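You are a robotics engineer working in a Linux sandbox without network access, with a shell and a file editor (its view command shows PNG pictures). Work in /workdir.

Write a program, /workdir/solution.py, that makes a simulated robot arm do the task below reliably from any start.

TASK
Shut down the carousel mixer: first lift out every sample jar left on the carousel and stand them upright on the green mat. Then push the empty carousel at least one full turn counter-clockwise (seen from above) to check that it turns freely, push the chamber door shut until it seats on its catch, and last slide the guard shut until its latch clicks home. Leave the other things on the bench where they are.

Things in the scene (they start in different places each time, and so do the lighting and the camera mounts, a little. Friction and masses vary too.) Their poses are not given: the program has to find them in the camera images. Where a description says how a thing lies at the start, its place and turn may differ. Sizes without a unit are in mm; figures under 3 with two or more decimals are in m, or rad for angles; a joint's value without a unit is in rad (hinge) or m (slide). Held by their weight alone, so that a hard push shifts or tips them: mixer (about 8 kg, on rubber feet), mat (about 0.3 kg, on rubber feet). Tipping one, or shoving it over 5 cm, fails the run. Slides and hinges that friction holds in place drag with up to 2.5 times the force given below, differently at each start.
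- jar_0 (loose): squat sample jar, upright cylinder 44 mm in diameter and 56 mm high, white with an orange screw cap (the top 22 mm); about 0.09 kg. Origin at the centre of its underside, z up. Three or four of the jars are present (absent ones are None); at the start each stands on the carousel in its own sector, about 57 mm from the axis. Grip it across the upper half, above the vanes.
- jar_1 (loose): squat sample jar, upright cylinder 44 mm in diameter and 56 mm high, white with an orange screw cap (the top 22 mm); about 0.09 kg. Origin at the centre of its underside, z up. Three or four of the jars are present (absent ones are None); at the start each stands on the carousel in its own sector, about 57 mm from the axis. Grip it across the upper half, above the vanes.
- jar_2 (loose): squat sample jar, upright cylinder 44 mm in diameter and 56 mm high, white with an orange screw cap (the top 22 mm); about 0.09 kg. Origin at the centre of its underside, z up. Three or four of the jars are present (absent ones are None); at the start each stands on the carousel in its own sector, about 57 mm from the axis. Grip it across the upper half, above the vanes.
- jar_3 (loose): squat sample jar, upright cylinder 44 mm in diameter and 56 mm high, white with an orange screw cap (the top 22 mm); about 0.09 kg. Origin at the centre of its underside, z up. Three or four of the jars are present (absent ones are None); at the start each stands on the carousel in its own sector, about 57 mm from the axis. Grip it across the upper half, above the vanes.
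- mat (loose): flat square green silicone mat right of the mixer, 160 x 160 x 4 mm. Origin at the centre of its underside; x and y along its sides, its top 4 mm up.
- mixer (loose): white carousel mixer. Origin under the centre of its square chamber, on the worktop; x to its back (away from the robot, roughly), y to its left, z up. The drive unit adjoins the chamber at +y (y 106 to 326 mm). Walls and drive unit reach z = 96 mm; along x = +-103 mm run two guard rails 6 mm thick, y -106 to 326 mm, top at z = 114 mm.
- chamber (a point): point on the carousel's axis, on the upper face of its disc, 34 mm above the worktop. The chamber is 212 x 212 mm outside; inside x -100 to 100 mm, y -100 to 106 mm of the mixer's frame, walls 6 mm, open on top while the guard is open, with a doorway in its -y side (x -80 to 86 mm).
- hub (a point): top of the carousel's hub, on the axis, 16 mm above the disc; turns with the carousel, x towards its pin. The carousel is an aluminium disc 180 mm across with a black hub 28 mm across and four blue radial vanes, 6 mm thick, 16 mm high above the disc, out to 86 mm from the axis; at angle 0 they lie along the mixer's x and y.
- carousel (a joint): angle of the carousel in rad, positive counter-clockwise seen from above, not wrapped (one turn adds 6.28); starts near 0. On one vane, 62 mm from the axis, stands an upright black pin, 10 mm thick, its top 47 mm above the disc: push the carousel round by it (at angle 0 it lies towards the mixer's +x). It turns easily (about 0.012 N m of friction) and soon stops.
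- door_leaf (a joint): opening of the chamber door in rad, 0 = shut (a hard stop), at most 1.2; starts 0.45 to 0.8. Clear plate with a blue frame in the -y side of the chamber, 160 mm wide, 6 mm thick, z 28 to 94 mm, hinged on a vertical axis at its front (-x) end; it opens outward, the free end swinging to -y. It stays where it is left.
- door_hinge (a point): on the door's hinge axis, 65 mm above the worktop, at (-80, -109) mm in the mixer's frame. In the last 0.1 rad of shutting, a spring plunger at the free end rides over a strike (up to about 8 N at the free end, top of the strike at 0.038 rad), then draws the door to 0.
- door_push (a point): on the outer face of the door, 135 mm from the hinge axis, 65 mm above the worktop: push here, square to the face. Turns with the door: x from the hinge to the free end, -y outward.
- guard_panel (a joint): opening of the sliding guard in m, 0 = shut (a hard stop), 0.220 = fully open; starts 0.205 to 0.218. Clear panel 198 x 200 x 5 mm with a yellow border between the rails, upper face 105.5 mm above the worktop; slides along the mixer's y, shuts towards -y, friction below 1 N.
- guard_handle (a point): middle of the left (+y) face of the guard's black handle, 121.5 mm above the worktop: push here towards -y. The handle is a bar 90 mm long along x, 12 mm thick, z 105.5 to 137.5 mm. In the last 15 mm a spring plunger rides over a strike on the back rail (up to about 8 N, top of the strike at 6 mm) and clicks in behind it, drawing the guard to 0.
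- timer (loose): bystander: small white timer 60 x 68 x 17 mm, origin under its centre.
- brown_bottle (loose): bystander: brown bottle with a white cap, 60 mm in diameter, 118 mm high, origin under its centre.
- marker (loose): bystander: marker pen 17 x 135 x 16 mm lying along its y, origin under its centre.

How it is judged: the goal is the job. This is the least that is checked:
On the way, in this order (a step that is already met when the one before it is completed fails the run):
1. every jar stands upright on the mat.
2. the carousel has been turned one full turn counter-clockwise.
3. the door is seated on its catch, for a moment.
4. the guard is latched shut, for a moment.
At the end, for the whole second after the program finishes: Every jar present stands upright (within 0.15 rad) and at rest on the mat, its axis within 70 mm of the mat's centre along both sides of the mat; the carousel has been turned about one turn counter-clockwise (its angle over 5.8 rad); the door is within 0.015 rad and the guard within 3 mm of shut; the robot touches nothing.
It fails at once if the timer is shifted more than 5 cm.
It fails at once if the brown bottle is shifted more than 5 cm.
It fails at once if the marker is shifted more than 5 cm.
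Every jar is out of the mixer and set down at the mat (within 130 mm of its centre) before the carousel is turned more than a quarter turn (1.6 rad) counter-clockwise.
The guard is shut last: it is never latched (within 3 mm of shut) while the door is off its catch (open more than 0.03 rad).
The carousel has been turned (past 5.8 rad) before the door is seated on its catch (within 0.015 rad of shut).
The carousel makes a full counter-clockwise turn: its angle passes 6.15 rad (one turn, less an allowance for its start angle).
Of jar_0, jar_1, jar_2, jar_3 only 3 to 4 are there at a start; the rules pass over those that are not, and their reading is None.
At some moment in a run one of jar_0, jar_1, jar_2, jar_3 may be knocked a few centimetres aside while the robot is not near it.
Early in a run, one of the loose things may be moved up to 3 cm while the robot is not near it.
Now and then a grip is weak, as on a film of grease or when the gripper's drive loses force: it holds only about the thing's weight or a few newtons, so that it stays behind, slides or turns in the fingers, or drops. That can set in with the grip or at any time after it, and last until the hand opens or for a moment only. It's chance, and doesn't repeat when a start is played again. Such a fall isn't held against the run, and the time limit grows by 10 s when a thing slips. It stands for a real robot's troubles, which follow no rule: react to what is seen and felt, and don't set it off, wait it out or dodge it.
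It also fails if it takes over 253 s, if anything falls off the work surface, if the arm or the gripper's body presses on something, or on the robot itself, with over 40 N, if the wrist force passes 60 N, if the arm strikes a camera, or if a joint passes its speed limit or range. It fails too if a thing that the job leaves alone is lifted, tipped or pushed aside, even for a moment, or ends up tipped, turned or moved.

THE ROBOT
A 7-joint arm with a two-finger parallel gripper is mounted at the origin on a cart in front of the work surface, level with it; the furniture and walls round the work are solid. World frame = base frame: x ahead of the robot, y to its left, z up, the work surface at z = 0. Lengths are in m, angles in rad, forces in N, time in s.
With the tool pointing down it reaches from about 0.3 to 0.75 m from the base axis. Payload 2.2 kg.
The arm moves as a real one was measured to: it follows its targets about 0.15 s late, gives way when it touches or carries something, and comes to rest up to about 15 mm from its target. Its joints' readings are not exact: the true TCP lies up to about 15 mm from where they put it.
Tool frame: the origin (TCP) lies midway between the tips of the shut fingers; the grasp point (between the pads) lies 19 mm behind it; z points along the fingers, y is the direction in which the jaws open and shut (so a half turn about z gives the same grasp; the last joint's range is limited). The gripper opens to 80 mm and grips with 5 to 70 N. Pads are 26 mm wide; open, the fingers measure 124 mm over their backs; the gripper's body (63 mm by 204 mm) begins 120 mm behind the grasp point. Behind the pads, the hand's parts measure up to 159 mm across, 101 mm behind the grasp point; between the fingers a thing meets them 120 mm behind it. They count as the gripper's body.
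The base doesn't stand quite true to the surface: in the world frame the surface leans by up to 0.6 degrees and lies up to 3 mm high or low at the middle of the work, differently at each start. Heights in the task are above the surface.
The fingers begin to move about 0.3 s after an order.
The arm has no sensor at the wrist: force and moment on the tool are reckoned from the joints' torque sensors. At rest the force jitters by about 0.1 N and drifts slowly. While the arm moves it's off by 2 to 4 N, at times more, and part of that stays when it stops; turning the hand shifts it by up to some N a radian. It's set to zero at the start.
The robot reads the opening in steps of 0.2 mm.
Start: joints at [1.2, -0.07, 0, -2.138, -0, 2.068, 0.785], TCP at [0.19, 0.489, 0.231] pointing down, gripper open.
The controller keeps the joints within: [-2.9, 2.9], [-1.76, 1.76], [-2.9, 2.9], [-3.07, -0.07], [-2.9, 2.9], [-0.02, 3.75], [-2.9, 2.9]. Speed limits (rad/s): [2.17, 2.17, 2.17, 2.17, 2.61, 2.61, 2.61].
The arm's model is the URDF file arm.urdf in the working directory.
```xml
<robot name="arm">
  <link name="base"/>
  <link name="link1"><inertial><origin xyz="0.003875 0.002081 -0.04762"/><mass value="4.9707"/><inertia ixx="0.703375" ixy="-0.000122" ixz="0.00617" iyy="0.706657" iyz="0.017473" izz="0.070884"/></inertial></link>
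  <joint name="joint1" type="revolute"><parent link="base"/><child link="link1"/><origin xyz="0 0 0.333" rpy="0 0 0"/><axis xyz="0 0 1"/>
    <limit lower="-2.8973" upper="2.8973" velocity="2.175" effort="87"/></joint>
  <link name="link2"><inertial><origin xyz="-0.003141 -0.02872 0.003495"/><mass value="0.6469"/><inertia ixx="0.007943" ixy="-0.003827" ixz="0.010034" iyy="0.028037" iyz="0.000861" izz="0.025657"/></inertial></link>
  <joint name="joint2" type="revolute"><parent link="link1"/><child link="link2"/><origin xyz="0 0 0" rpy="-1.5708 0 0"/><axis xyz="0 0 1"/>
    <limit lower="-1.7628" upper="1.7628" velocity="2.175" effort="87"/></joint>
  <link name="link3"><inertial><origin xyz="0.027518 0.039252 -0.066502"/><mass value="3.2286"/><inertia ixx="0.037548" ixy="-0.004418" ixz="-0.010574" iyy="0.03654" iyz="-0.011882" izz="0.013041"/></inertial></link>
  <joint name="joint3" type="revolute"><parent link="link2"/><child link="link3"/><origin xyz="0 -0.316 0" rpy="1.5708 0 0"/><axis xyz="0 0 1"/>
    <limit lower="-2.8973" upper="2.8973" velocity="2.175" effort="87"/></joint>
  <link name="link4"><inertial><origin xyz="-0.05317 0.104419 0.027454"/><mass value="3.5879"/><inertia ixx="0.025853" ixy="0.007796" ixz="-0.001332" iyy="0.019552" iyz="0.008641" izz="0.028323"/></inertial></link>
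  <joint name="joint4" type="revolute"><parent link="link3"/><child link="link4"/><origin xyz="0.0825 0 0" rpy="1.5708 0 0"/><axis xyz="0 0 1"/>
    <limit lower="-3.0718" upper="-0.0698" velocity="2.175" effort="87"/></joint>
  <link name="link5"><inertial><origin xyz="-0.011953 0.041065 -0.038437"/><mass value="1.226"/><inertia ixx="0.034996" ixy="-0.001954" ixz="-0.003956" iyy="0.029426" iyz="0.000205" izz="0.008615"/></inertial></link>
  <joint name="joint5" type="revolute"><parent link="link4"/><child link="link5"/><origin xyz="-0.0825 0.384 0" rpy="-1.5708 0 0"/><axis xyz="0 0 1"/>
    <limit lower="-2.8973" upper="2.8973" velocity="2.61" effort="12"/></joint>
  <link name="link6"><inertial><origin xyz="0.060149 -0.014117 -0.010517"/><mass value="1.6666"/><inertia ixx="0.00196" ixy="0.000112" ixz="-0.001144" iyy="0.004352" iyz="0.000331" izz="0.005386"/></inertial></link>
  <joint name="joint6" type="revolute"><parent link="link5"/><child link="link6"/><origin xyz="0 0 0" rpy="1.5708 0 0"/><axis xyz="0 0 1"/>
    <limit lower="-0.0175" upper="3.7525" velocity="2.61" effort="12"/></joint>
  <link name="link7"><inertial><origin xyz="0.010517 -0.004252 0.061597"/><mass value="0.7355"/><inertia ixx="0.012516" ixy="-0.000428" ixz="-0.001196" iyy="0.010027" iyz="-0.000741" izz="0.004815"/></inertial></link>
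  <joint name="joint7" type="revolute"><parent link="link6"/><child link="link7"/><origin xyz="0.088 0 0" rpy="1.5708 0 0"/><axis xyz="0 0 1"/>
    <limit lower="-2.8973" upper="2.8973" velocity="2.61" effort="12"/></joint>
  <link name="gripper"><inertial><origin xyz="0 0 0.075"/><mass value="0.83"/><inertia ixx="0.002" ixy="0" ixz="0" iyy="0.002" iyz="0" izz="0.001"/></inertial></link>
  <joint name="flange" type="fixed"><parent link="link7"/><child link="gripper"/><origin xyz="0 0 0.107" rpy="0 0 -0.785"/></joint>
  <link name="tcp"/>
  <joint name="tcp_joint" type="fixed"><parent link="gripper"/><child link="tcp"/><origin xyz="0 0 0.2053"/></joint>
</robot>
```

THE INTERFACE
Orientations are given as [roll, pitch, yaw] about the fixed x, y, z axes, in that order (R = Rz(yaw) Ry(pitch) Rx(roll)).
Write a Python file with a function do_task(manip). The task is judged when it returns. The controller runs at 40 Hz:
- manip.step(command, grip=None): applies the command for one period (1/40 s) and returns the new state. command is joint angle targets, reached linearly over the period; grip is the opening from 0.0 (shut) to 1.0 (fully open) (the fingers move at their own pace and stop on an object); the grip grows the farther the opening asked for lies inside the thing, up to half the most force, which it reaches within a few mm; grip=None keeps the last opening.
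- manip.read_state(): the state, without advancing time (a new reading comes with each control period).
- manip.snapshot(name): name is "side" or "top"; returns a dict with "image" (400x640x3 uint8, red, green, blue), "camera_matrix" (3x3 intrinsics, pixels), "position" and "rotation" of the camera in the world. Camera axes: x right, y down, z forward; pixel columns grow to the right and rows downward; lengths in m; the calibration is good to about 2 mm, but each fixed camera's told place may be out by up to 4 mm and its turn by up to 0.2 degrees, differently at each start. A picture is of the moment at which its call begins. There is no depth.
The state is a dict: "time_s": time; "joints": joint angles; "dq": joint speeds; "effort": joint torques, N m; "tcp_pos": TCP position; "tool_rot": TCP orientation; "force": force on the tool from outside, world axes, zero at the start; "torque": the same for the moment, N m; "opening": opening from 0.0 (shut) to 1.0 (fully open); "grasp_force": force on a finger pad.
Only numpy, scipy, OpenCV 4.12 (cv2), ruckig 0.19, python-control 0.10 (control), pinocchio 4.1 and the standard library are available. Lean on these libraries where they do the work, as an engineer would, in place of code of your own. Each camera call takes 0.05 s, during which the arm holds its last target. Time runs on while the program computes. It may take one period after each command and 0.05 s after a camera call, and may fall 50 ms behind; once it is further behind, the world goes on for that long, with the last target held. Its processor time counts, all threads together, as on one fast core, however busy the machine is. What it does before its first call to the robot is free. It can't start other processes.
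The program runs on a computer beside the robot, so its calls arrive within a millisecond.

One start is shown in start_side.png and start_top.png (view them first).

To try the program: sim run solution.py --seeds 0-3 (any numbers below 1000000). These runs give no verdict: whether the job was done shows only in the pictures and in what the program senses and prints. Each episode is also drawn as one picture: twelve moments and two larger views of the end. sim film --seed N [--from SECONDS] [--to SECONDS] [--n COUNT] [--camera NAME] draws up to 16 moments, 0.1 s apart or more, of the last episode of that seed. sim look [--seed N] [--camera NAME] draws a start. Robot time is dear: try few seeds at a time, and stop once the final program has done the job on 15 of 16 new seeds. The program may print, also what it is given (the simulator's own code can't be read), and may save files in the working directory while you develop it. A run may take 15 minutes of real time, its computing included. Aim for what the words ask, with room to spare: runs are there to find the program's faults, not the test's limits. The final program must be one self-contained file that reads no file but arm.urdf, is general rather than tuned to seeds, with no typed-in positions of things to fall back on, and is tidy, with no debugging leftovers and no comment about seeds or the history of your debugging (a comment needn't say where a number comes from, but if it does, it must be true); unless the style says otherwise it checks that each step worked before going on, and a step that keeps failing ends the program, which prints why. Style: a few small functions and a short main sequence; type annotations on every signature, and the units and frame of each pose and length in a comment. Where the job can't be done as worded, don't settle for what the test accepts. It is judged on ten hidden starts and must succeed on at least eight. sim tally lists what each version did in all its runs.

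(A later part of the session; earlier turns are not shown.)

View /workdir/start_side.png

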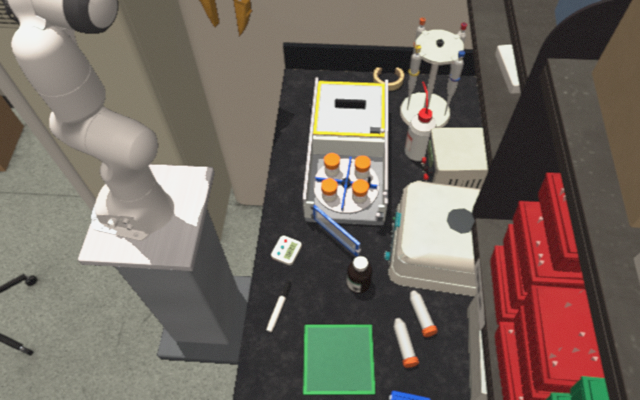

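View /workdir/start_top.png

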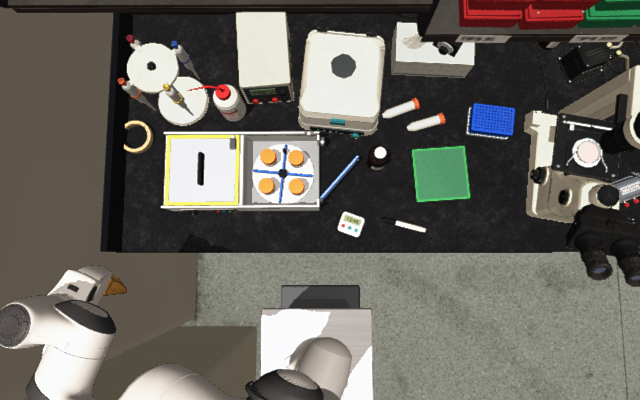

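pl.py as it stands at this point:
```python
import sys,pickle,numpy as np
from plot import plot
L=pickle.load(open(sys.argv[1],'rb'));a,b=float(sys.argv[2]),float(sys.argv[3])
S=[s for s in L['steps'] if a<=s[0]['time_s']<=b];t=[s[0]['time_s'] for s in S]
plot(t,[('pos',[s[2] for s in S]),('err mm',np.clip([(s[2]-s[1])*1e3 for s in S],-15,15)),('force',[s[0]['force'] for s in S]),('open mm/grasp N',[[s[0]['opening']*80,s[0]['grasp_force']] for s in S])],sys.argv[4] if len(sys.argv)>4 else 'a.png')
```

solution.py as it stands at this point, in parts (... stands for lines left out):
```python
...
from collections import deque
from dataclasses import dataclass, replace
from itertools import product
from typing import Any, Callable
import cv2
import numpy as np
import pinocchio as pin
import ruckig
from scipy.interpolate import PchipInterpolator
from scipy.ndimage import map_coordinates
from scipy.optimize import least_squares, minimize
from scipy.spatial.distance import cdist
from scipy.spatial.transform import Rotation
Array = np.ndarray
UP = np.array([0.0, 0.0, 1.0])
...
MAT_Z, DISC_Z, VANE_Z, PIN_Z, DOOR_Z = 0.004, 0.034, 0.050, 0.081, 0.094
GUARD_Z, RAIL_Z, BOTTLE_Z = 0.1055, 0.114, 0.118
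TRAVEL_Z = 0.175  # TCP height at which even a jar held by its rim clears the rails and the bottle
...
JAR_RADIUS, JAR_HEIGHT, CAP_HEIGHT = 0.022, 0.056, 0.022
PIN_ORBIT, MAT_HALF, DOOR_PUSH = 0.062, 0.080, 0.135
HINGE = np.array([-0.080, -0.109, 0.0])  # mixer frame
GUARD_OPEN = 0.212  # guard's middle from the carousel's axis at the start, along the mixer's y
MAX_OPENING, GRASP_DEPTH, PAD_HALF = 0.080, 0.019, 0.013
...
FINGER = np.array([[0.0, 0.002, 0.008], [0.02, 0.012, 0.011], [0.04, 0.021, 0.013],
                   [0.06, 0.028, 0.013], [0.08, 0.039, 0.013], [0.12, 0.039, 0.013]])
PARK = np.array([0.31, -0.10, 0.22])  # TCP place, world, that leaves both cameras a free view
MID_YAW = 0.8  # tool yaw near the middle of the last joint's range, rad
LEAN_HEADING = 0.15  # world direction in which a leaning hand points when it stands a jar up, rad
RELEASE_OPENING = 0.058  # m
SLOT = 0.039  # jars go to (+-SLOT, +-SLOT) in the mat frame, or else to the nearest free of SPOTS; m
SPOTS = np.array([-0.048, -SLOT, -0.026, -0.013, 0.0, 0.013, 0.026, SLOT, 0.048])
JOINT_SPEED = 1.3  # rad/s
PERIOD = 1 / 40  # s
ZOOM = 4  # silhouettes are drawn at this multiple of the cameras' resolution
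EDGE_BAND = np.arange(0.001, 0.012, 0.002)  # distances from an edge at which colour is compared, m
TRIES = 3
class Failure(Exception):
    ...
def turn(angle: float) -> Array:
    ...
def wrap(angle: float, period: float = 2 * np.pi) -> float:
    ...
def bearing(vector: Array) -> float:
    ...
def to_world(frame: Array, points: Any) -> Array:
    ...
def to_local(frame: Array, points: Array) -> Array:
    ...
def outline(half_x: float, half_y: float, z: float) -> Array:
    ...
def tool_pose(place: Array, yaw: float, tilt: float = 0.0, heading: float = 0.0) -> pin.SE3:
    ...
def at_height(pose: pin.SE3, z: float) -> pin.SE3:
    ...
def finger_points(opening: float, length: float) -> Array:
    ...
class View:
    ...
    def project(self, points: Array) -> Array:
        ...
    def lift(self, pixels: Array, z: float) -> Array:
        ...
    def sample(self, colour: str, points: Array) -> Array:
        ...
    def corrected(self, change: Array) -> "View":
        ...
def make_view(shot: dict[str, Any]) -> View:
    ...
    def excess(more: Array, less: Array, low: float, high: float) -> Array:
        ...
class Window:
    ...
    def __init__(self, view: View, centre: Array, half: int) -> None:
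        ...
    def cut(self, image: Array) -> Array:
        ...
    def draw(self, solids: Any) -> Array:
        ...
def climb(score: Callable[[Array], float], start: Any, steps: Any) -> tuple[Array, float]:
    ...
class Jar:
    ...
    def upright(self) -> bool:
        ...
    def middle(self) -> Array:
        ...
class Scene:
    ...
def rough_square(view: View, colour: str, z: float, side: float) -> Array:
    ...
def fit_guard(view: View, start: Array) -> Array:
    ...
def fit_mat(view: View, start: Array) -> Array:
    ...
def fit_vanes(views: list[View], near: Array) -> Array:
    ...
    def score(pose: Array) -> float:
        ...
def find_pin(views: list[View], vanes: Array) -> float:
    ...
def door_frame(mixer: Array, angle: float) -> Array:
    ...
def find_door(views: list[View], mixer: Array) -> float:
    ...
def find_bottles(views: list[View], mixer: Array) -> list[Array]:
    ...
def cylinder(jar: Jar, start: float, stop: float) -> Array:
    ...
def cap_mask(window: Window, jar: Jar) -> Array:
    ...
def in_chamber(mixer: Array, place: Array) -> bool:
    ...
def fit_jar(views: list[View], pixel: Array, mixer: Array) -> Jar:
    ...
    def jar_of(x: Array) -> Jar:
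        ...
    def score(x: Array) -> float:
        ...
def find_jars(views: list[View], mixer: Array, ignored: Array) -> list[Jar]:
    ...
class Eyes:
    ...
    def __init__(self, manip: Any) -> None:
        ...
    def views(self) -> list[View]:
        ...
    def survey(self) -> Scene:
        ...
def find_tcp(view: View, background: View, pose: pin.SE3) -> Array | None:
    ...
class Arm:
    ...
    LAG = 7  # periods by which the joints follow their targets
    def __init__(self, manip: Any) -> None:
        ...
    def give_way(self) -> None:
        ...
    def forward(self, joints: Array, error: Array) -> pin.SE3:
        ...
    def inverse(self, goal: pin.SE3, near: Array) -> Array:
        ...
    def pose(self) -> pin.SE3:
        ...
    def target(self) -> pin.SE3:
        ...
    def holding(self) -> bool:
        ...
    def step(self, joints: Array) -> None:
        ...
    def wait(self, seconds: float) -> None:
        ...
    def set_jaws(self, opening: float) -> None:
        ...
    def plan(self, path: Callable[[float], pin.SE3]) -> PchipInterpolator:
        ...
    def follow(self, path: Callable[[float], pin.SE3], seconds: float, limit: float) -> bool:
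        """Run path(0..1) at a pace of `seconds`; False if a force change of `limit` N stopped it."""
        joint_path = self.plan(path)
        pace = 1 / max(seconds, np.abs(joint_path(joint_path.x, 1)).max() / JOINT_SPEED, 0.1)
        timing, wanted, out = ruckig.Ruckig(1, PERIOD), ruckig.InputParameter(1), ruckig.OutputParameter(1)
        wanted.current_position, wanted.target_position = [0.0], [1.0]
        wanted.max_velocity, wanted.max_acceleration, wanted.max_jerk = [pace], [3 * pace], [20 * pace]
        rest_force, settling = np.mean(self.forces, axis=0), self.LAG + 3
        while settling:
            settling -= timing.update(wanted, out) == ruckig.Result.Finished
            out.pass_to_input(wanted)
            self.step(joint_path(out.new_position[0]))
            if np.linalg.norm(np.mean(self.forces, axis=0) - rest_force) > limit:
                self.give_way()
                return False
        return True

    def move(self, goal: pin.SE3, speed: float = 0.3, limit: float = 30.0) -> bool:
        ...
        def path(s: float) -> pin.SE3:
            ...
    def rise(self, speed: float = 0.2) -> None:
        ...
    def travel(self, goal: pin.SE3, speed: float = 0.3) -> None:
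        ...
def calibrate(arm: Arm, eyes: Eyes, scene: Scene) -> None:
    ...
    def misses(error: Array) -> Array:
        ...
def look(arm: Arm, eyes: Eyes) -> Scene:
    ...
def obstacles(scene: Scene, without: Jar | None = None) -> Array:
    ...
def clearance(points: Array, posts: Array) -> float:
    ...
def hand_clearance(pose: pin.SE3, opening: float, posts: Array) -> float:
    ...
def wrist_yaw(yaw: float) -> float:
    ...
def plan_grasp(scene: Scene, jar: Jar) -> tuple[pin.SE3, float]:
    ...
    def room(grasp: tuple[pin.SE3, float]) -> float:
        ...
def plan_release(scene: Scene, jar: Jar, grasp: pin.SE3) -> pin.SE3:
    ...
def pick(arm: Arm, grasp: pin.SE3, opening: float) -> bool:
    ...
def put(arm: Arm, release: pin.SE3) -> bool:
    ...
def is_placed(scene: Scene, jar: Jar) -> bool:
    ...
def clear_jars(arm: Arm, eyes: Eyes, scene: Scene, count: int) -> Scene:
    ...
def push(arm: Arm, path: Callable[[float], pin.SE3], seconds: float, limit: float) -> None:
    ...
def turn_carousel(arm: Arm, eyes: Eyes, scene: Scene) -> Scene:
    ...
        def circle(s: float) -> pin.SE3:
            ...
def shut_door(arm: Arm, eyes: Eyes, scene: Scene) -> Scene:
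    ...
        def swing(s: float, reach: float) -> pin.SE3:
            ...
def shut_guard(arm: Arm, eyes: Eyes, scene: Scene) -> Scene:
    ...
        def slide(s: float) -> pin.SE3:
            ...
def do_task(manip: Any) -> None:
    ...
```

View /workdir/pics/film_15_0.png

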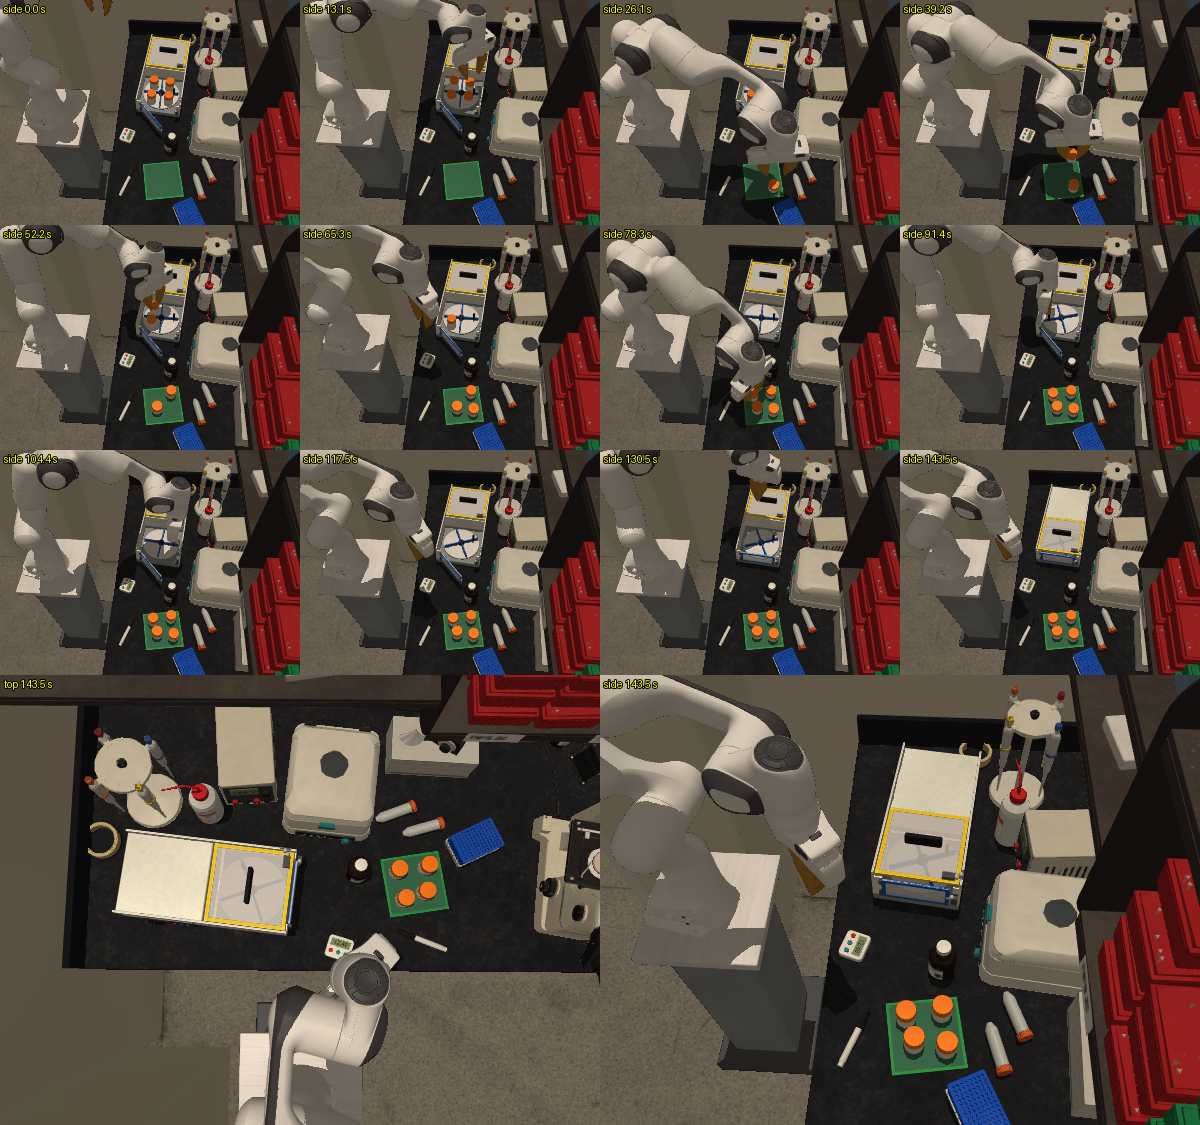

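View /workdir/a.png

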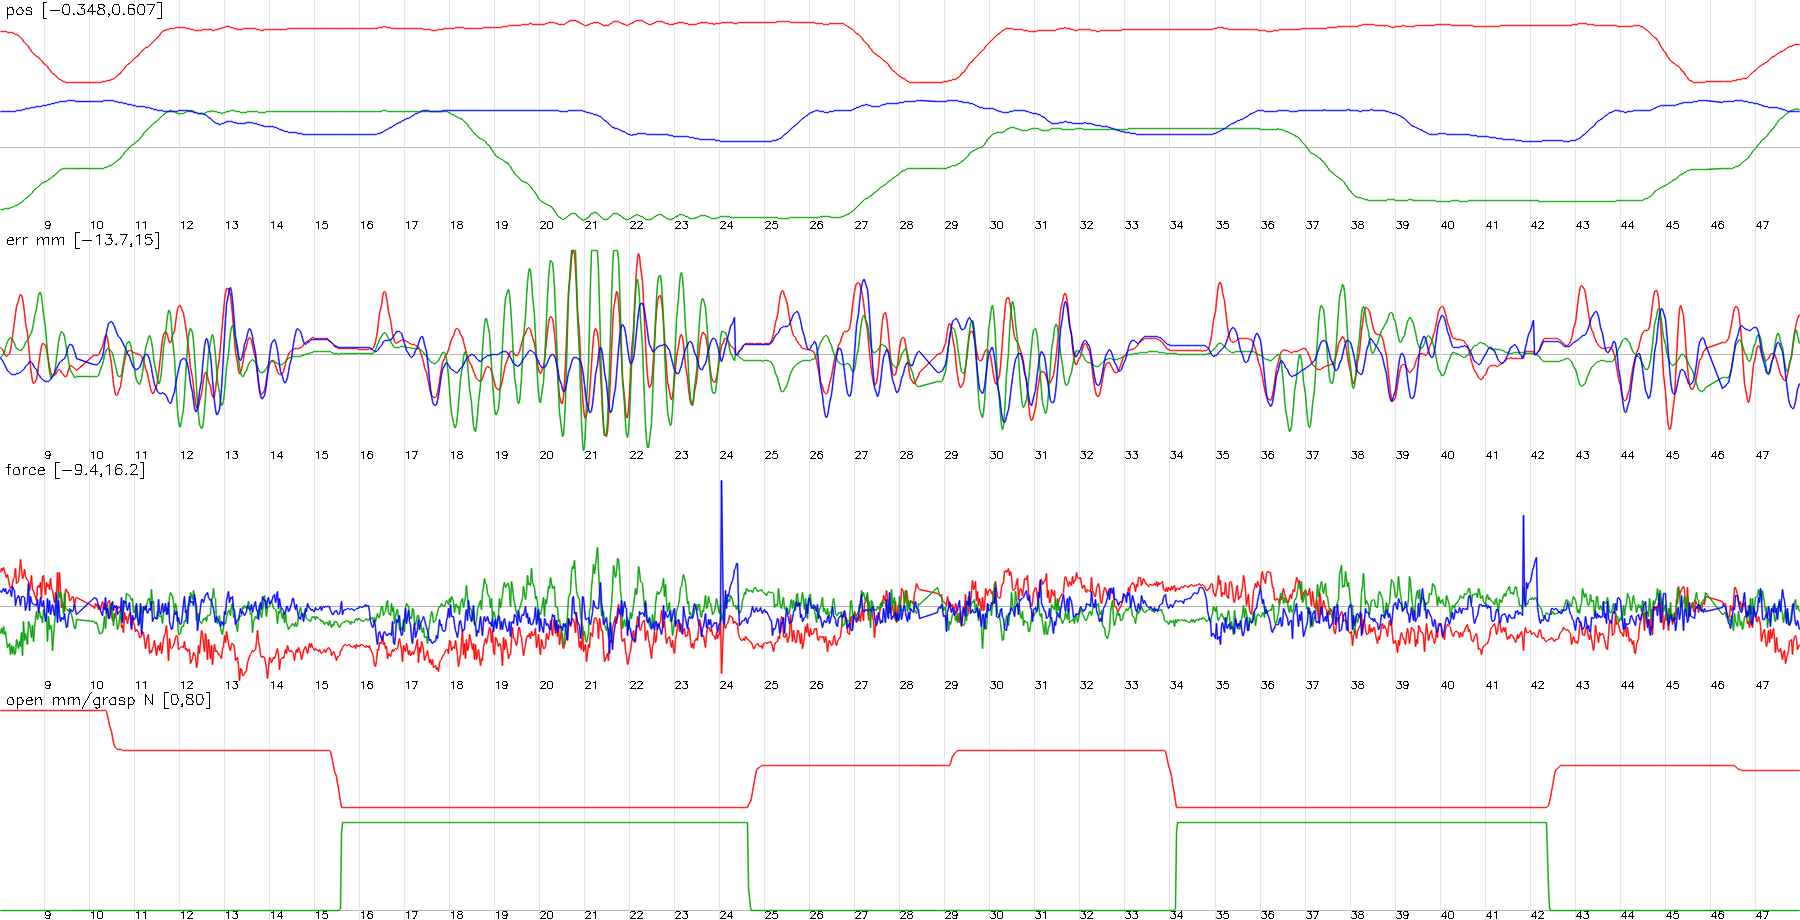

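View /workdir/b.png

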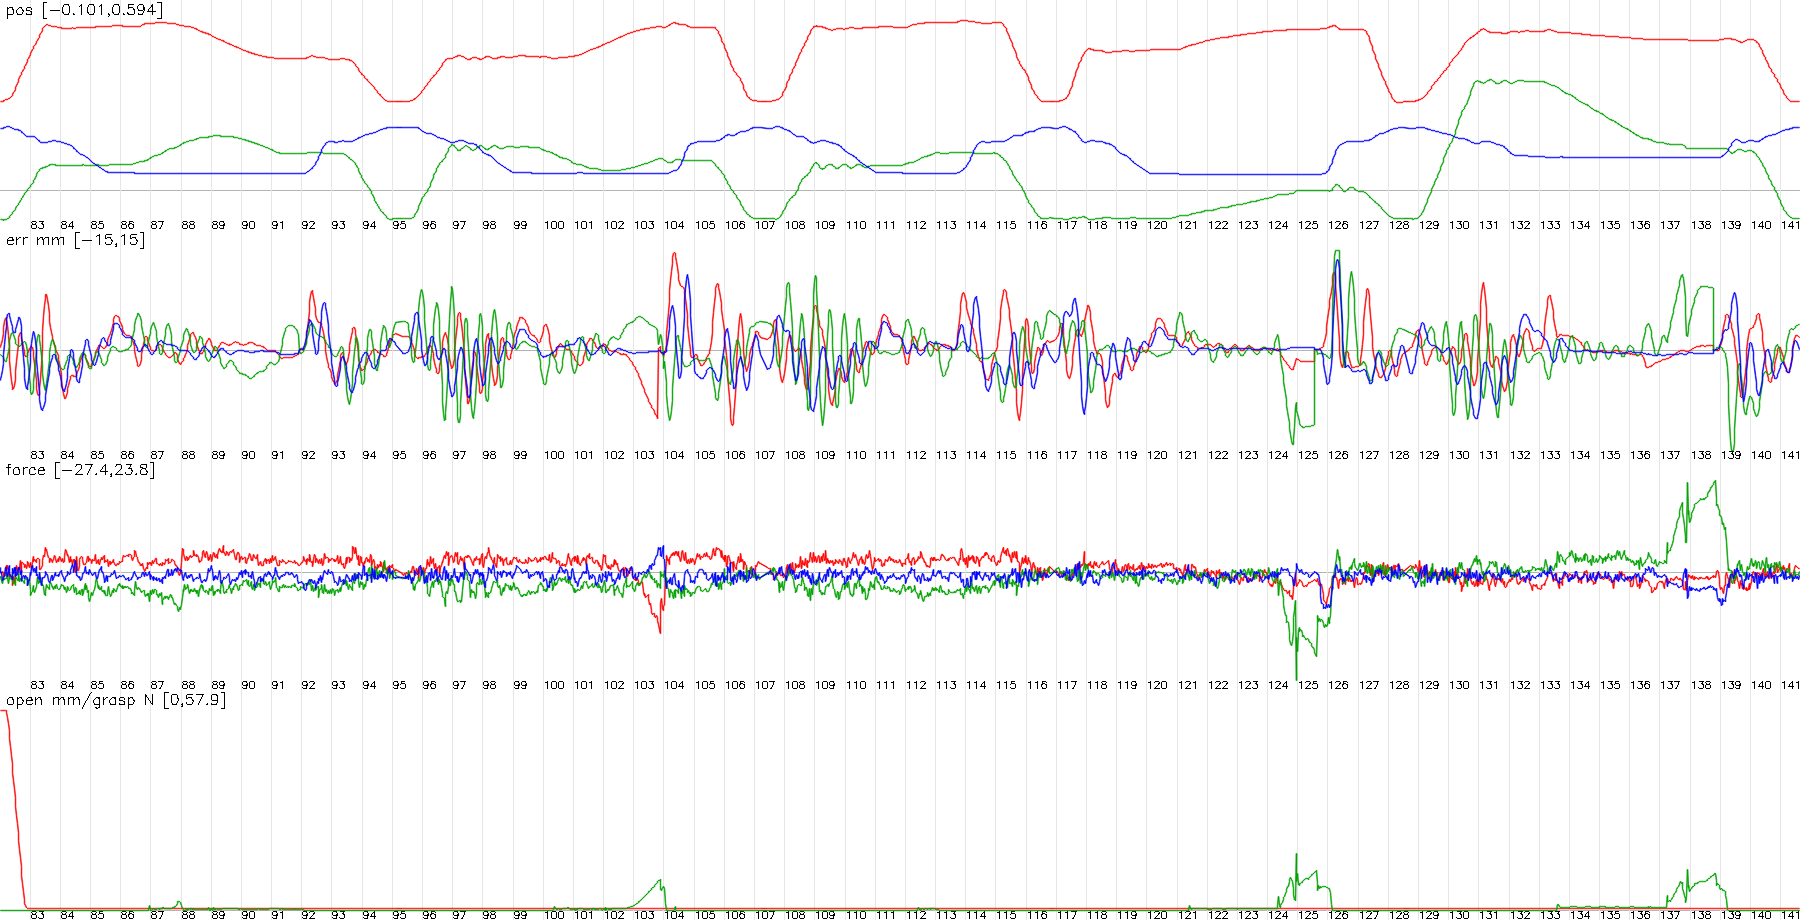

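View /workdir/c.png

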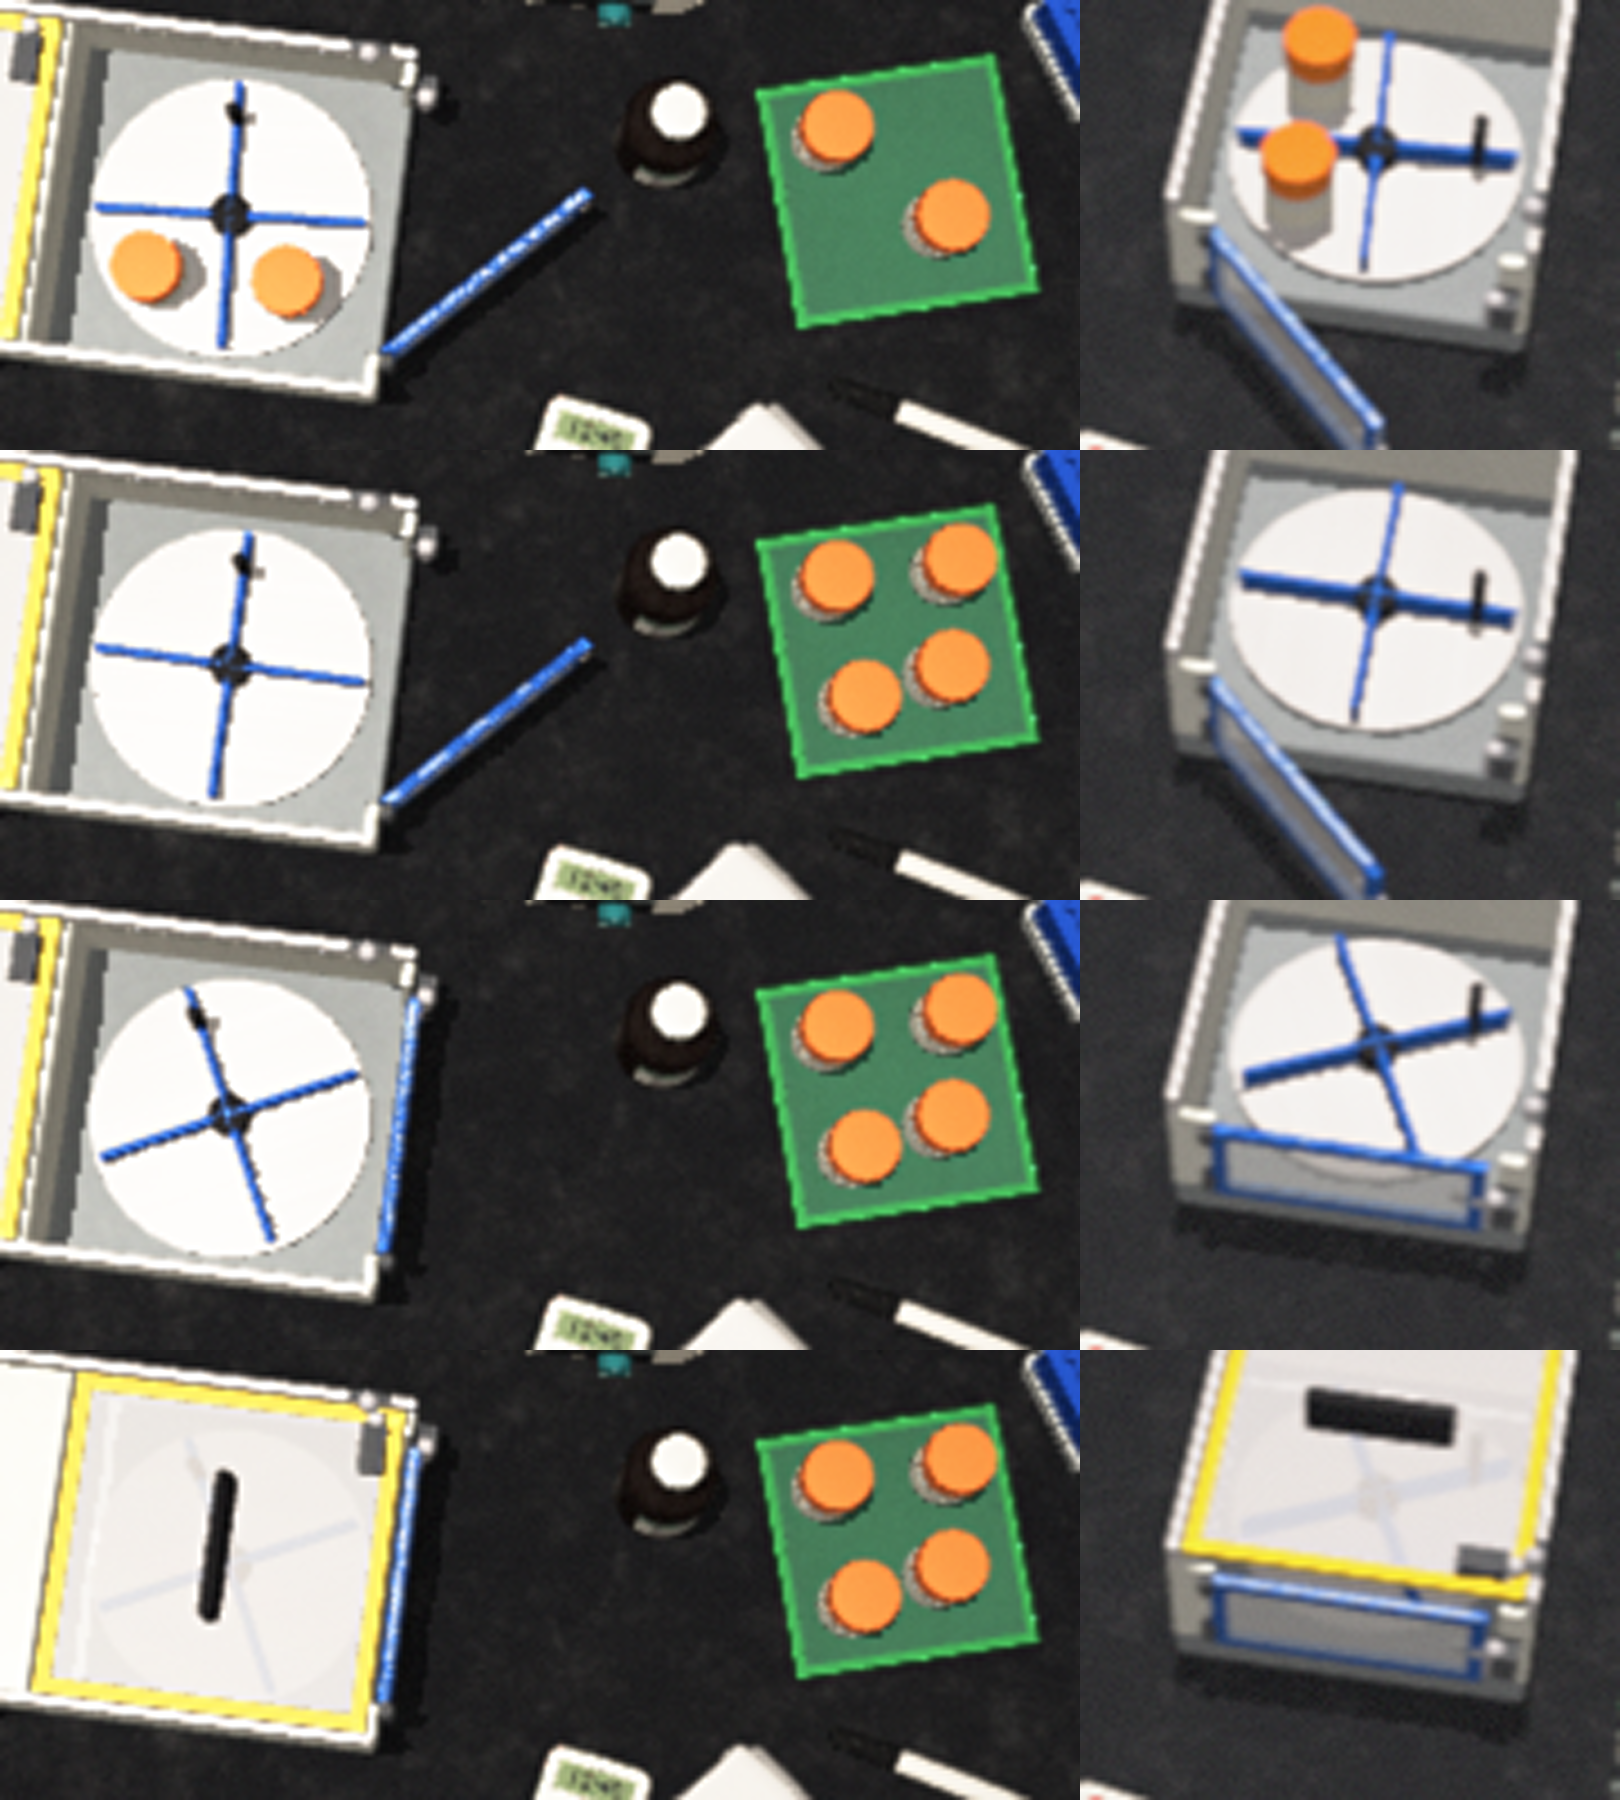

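```bash
cd /workdir; sim film --seed 0 --from 40 --to 46 --n 12 --camera side
cat > gains.py <<'E'

def do_task(m):
    arm=Arm(m);arm.travel(tool_pose(PARK,MID_YAW))
    global G
    for G in [(0,0,0.012,0),(0,2,0.012,0),(0,2,0.018,0),(-.3,2,.015,0),(0,3,.015,.0),(0.3,2,.015,.04)]:
        out=[]
        for p,yaw,v in (([.57,.15,.30],2.3,.3),([.57,.15,.24],2.3,.15),([.57,.15,.19],2.3,.06),([.57,.15,.3],2.3,.12),([.56,-.36,.3],1.57,.22),([.56,-.36,.19],1.57,.15)):
            k=len(_L['steps']);arm.move(tool_pose(p,yaw),v);E=np.array([s[2]-s[1] for s in _L['steps'][k:]])*1e3
            out.append('%.1f/%.1f'%(np.linalg.norm(E[:,:2],axis=1).max(),np.linalg.norm(E[-1])))
        print(G,out)
    _pk.dump(_L,open('data/g.pkl','wb'))
G=(0,2,.012,0)
def _step(self,joints):
    speed=(joints-self.targets[-1])/PERIOD
    miss=np.clip(self.targets[0]-self.state['joints'],-.03,.03)
    self.integral=np.clip(self.integral+G[1]*PERIOD*miss,-.03,.03)
    dv=(self.targets[1]-self.targets[0])/PERIOD-self.state['dq']
    self.targets.append(joints)
    self.state=self.manip.step(joints+G[2]*np.tanh(speed/.03)+G[0]*miss+self.integral+G[3]*dv,1.)
    self.forces.append(self.state['force'])
E
sed -i 's/\[pace\], \[3 \* pace\], \[20 \* pace\]/[pace], [2.5 * pace], [12 * pace]/' solution.py
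python mkdev.py gains.py; cp dev.py dev_g.py; ls pics
```

```bash
cd /workdir; time sim run dev_g.py --seeds 1; python pl.py data/g.pkl 0 200 b.png
```

View /workdir/b.png

```text
picture: /workdir/pics/part_0_0.png
film_13_0.png
film_14_0.png
film_15_0.png
part_0_0.png
```

```text
seed 1: ran (75.87 s, 0.07 s of it while the program computed)
  peaks (forces smoothed over 0.04 s; joint_speed as a share of its limit): {'wrist_N': 2.13, 'joint_speed': 0.42}
  printed:
    (0, 0, 0.012, 0) ['26.2/14.2', '12.8/13.3', '13.4/13.4', '15.8/13.0', '12.7/14.1', '17.9/18.1']
    (0, 2, 0.012, 0) ['24.0/15.2', '15.1/10.3', '5.3/7.5', '11.1/8.0', '13.9/10.1', '8.9/11.0']
    (0, 2, 0.018, 0) ['24.4/19.4', '19.3/15.7', '7.7/12.7', '11.3/13.0', '21.5/11.5', '11.4/18.6']
    (-0.3, 2, 0.015, 0) ['23.7/19.6', '19.5/14.6', '8.8/14.8', '12.6/14.7', '20.6/11.2', '8.8/18.8']
    (0, 3, 0.015, 0.0) ['18.6/13.7', '13.4/14.7', '7.1/9.4', '8.6/9.3', '17.6/10.3', '9.8/13.7']
    (0.3, 2, 0.015, 0.04) ['15.6/13.7', '13.3/7.8', '4.0/6.9', '10.0/7.0', '13.5/8.5', '8.1/9.0']
seed 1 drawn, picture: /workdir/pics/film_16_1.png
1 run

real	2m46.586s
user	0m0.061s
sys	0m0.021s
```

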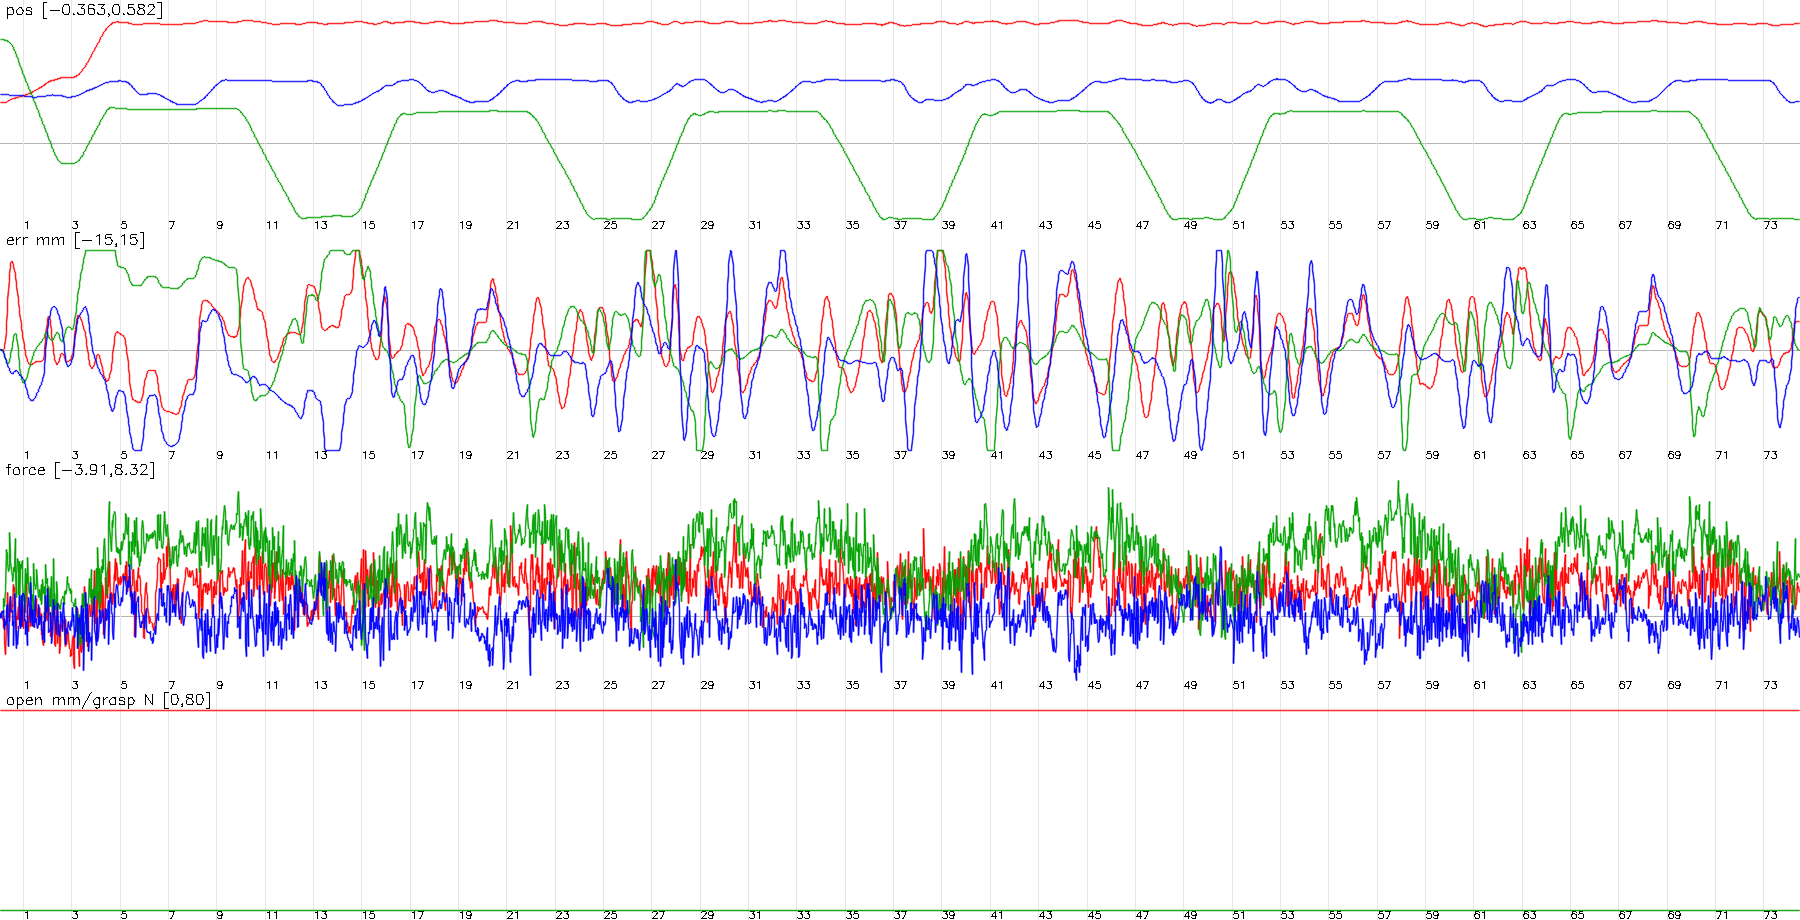

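View /workdir/pics/part_0_0.png

```bash
cd /workdir; cat > ident.py <<'E'
import pickle,numpy as np,pinocchio as pin
from scipy.optimize import least_squares
M=pin.buildModelFromUrdf('arm.urdf');D=M.createData();F=M.getFrameId('gripper')
class Plant:
    def __init__(s,p,q):
        s.p=p;s.q=np.array(q);s.v=np.zeros(7);s.c=[s.q.copy()]*6;s.t=0
    def read_state(s): return dict(joints=s.q.copy(),dq=s.v.copy(),force=np.zeros(3),opening=1.,time_s=s.t)
    def step(s,c,g=None):
        p=s.p;s.c=s.c[1:]+[np.array(c)];J=pin.computeFrameJacobian(M,D,s.q,F,pin.LOCAL_WORLD_ALIGNED)
        K=np.diag([40,30,50,25,35,25,10])*p[0]+J.T@np.diag([750*p[1]]*3+[15*p[2]]*3)@J
        B=np.diag([4,6,5,5,3,2,1])*p[3]+J.T@np.diag([37*p[4]]*3+[2*p[5]]*3)@J
        H=pin.crba(M,D,s.q);H=np.triu(H)+np.triu(H,1).T+np.eye(7)*p[6];cor=pin.nonLinearEffects(M,D,s.q,s.v)-pin.computeGeneralizedGravity(M,D,s.q).copy() if 0 else 0
        n=3;h=.025/n
        for i in range(n):
            u=4+(i+1)/n-p[7];k=min(int(u),4);cd=s.c[k]+(u-k)*(s.c[k+1]-s.c[k])
            v=s.v
            for _ in range(3): v=np.linalg.solve(H+h*(B+np.diag(p[8:15]/np.sqrt(v*v+1e-6))),H@s.v+h*(K@(cd-s.q)))
            s.v=v;s.q=s.q+h*v
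        s.t+=.025;return s.read_state()
if __name__=='__main__':
    log,S=pickle.load(open('data/e1.pkl','rb'));Q=np.array([q for q,s in log]);Jm=np.array([s['joints'] for q,s in log])
    def res(p):
        pl=Plant(p,Jm[0]);return (np.array([pl.step(c)['joints'] for c in Q])-Jm).ravel()
    p0=np.r_[1,1,1,1,1,1,.1,1.5,[1]*4,.7,.7,.4];print(np.std(res(p0)))
    r=least_squares(res,p0,bounds=(0,[5]*7+[3.9]+[5]*7),diff_step=1e-2,max_nfev=15);print(r.x.round(2),r.fun.reshape(-1,7).std(0).round(4));np.save('plant.npy',r.x)
E
time OMP_NUM_THREADS=1 python ident.py
```

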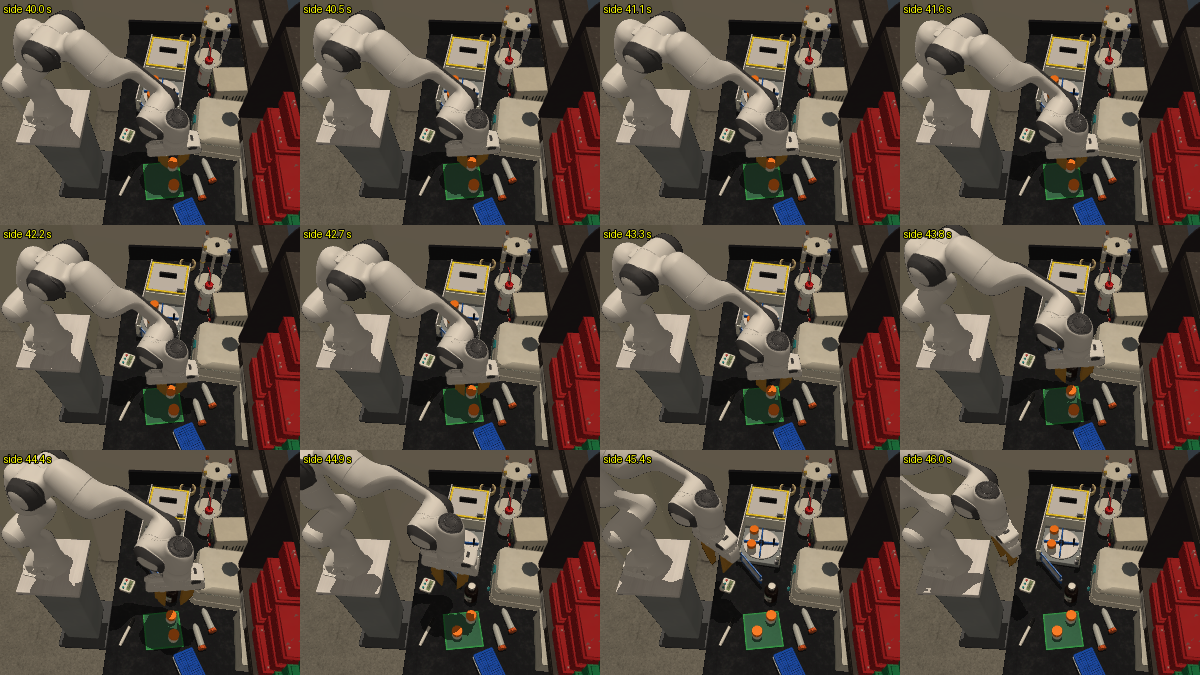

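```text
0.01753765825746902
[1.19 1.14 0.77 1.28 0.97 0.75 0.02 3.24 1.83 1.75 0.88 0.95 1.15 0.95
 0.42] [0.0025 0.0024 0.0018 0.002  0.0026 0.0039 0.002 ]

real	1m14.923s
user	1m13.884s
sys	0m0.960s
```

```bash
cd /workdir; cat > tune.py <<'E'
import sys
from solution import *
from ident import Plant
P=np.load('plant.npy')
class A(Arm):
    def step(self,joints):
        G=self.G;T=self.targets
        speed=(joints-T[-1])/PERIOD
        miss=np.clip(T[0]-self.state['joints'],-.03,.03)
        self.integral=np.clip(self.integral+G[1]*PERIOD*miss,-.03,.03)
        dv=(T[1]-T[0])/PERIOD-self.state['dq']
        acc=(joints-2*T[-1]+T[-2])/PERIOD**2
        T.append(joints)
        self.state=self.manip.step(joints+G[2]*np.tanh(speed/.03)+G[0]*miss+self.integral+G[3]*dv+G[4]*speed+G[5]*acc,1.)
        self.log.append(self.pose.translation-self.forward(T[0],self.error).translation)
def run(G,lag=7,p=P,v=False):
    A.LAG=lag;a=A(Plant(p,[-.3,-.71,0,-2.73,0,2.02,-.3]));a.G=G;a.log=[];c=0;out=[]
    for q,yaw,s,w in (([.57,.15,.175],2.3,.3,.2),([.57,.15,.11],2.3,.15,1),([.57,.15,.058],2.3,.06,2),([.57,.15,.175],2.3,.12,1),([.58,-.38,.175],1.57,.22,.2),([.58,-.38,.06],1.57,.15,1),([.58,-.38,.025],1.57,.025,1),([.58,-.38,.175],1.57,.2,1)):
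        k=len(a.log);a.move(tool_pose(q,yaw),s);E=np.array(a.log[k:])*1e3
        c+=w*((E[:,:2]**2).sum(1).mean()+.3*(E[:,2]**2).mean())+(E[-3:]**2).sum(1).mean()
        out.append('%.1f/%.1f'%(np.linalg.norm(E[:,:2],axis=1).max(),np.linalg.norm(E[-1])))
    if v: print(np.round(G,4),lag,round(c),out)
    return c
if __name__=='__main__':
    lag=int(sys.argv[1])
    if lag==7: run([.8,3,.012,0,0,0],v=True);run([0,2,.012,0,0,0],v=True);run([.3,2,.015,.04,0,0],v=True)
    P2=P.copy();P2[8:]*=.6;P2[7]=3.8
    G,c=climb(lambda G:-np.log(run(G,lag)+run(G,lag,P2)),[.3,2,.006,.04,(7-lag)*.025,0],[.2,1,.004,.03,.02,.004]);run(G,lag,v=True);run(G,lag,P2,v=True)
E
export OMP_NUM_THREADS=1; time (for l in 5 6 7 8; do timeout 900 python tune.py $l & done; wait)
```

```text
[0.8   3.    0.012 0.    0.    0.   ] 7 5670 ['13.0/8.8', '11.7/7.1', '5.5/3.8', '10.3/6.6', '33.1/4.7', '42.9/13.5', '41.0/22.7', '42.7/32.6']
[0.    2.    0.012 0.    0.    0.   ] 7 1170 ['12.4/13.1', '12.8/8.2', '5.9/6.0', '13.9/10.2', '14.3/10.8', '10.6/11.3', '6.7/3.6', '16.3/14.3']
[0.3   2.    0.015 0.04  0.    0.   ] 7 919 ['11.0/11.0', '9.9/7.1', '4.5/5.9', '11.9/8.8', '14.1/9.7', '9.2/10.3', '6.1/3.7', '12.8/11.7']
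[ 8.4010e-01  4.7436e+00  1.4000e-03  5.0500e-02 -1.9300e-02  1.0000e-04] 7 65 ['7.2/2.1', '6.7/1.8', '2.2/0.4', '8.3/0.9', '5.1/3.5', '7.2/0.7', '0.7/0.2', '9.3/0.8']
[ 8.4010e-01  4.7436e+00  1.4000e-03  5.0500e-02 -1.9300e-02  1.0000e-04] 7 56 ['8.2/2.2', '4.0/0.6', '1.3/0.6', '5.3/1.3', '5.4/2.6', '4.5/2.2', '3.1/0.6', '5.9/1.6']
[ 4.7100e-01  6.9938e+00 -4.1000e-03  7.9900e-02  6.2800e-02 -2.3000e-03] 6 62 ['6.8/2.4', '5.2/1.3', '1.5/0.7', '7.7/0.4', '7.4/3.5', '5.9/0.5', '0.7/0.5', '8.5/1.0']
[ 4.7100e-01  6.9938e+00 -4.1000e-03  7.9900e-02  6.2800e-02 -2.3000e-03] 6 34 ['9.0/1.2', '3.3/0.6', '0.8/0.5', '4.6/0.5', '8.6/2.1', '3.7/0.2', '0.5/0.6', '5.8/1.0']
[6.6280e-01 7.0807e+00 5.0000e-04 3.9700e-02 7.7100e-02 5.6000e-03] 5 48 ['5.7/1.5', '5.6/0.5', '0.7/0.1', '8.4/0.2', '6.2/3.2', '5.9/0.6', '1.5/0.2', '9.5/1.0']
[6.6280e-01 7.0807e+00 5.0000e-04 3.9700e-02 7.7100e-02 5.6000e-03] 5 32 ['6.7/0.9', '4.5/0.8', '0.8/0.2', '5.8/0.2', '7.2/1.0', '4.2/1.2', '2.2/0.5', '5.5/1.3']
[ 6.0820e-01  9.1881e+00 -7.0000e-04  6.4800e-02  1.3800e-02  1.0000e-04] 8 41 ['4.9/0.8', '6.5/0.5', '1.3/0.3', '7.7/0.4', '6.2/2.6', '7.6/0.1', '0.8/0.3', '8.5/0.7']
[ 6.0820e-01  9.1881e+00 -7.0000e-04  6.4800e-02  1.3800e-02  1.0000e-04] 8 25 ['4.6/1.2', '2.6/0.7', '0.9/0.2', '5.2/0.3', '5.4/1.2', '3.8/0.6', '1.2/0.3', '6.2/0.9']

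real	10m0.073s
user	31m47.297s
sys	0m1.253s
```

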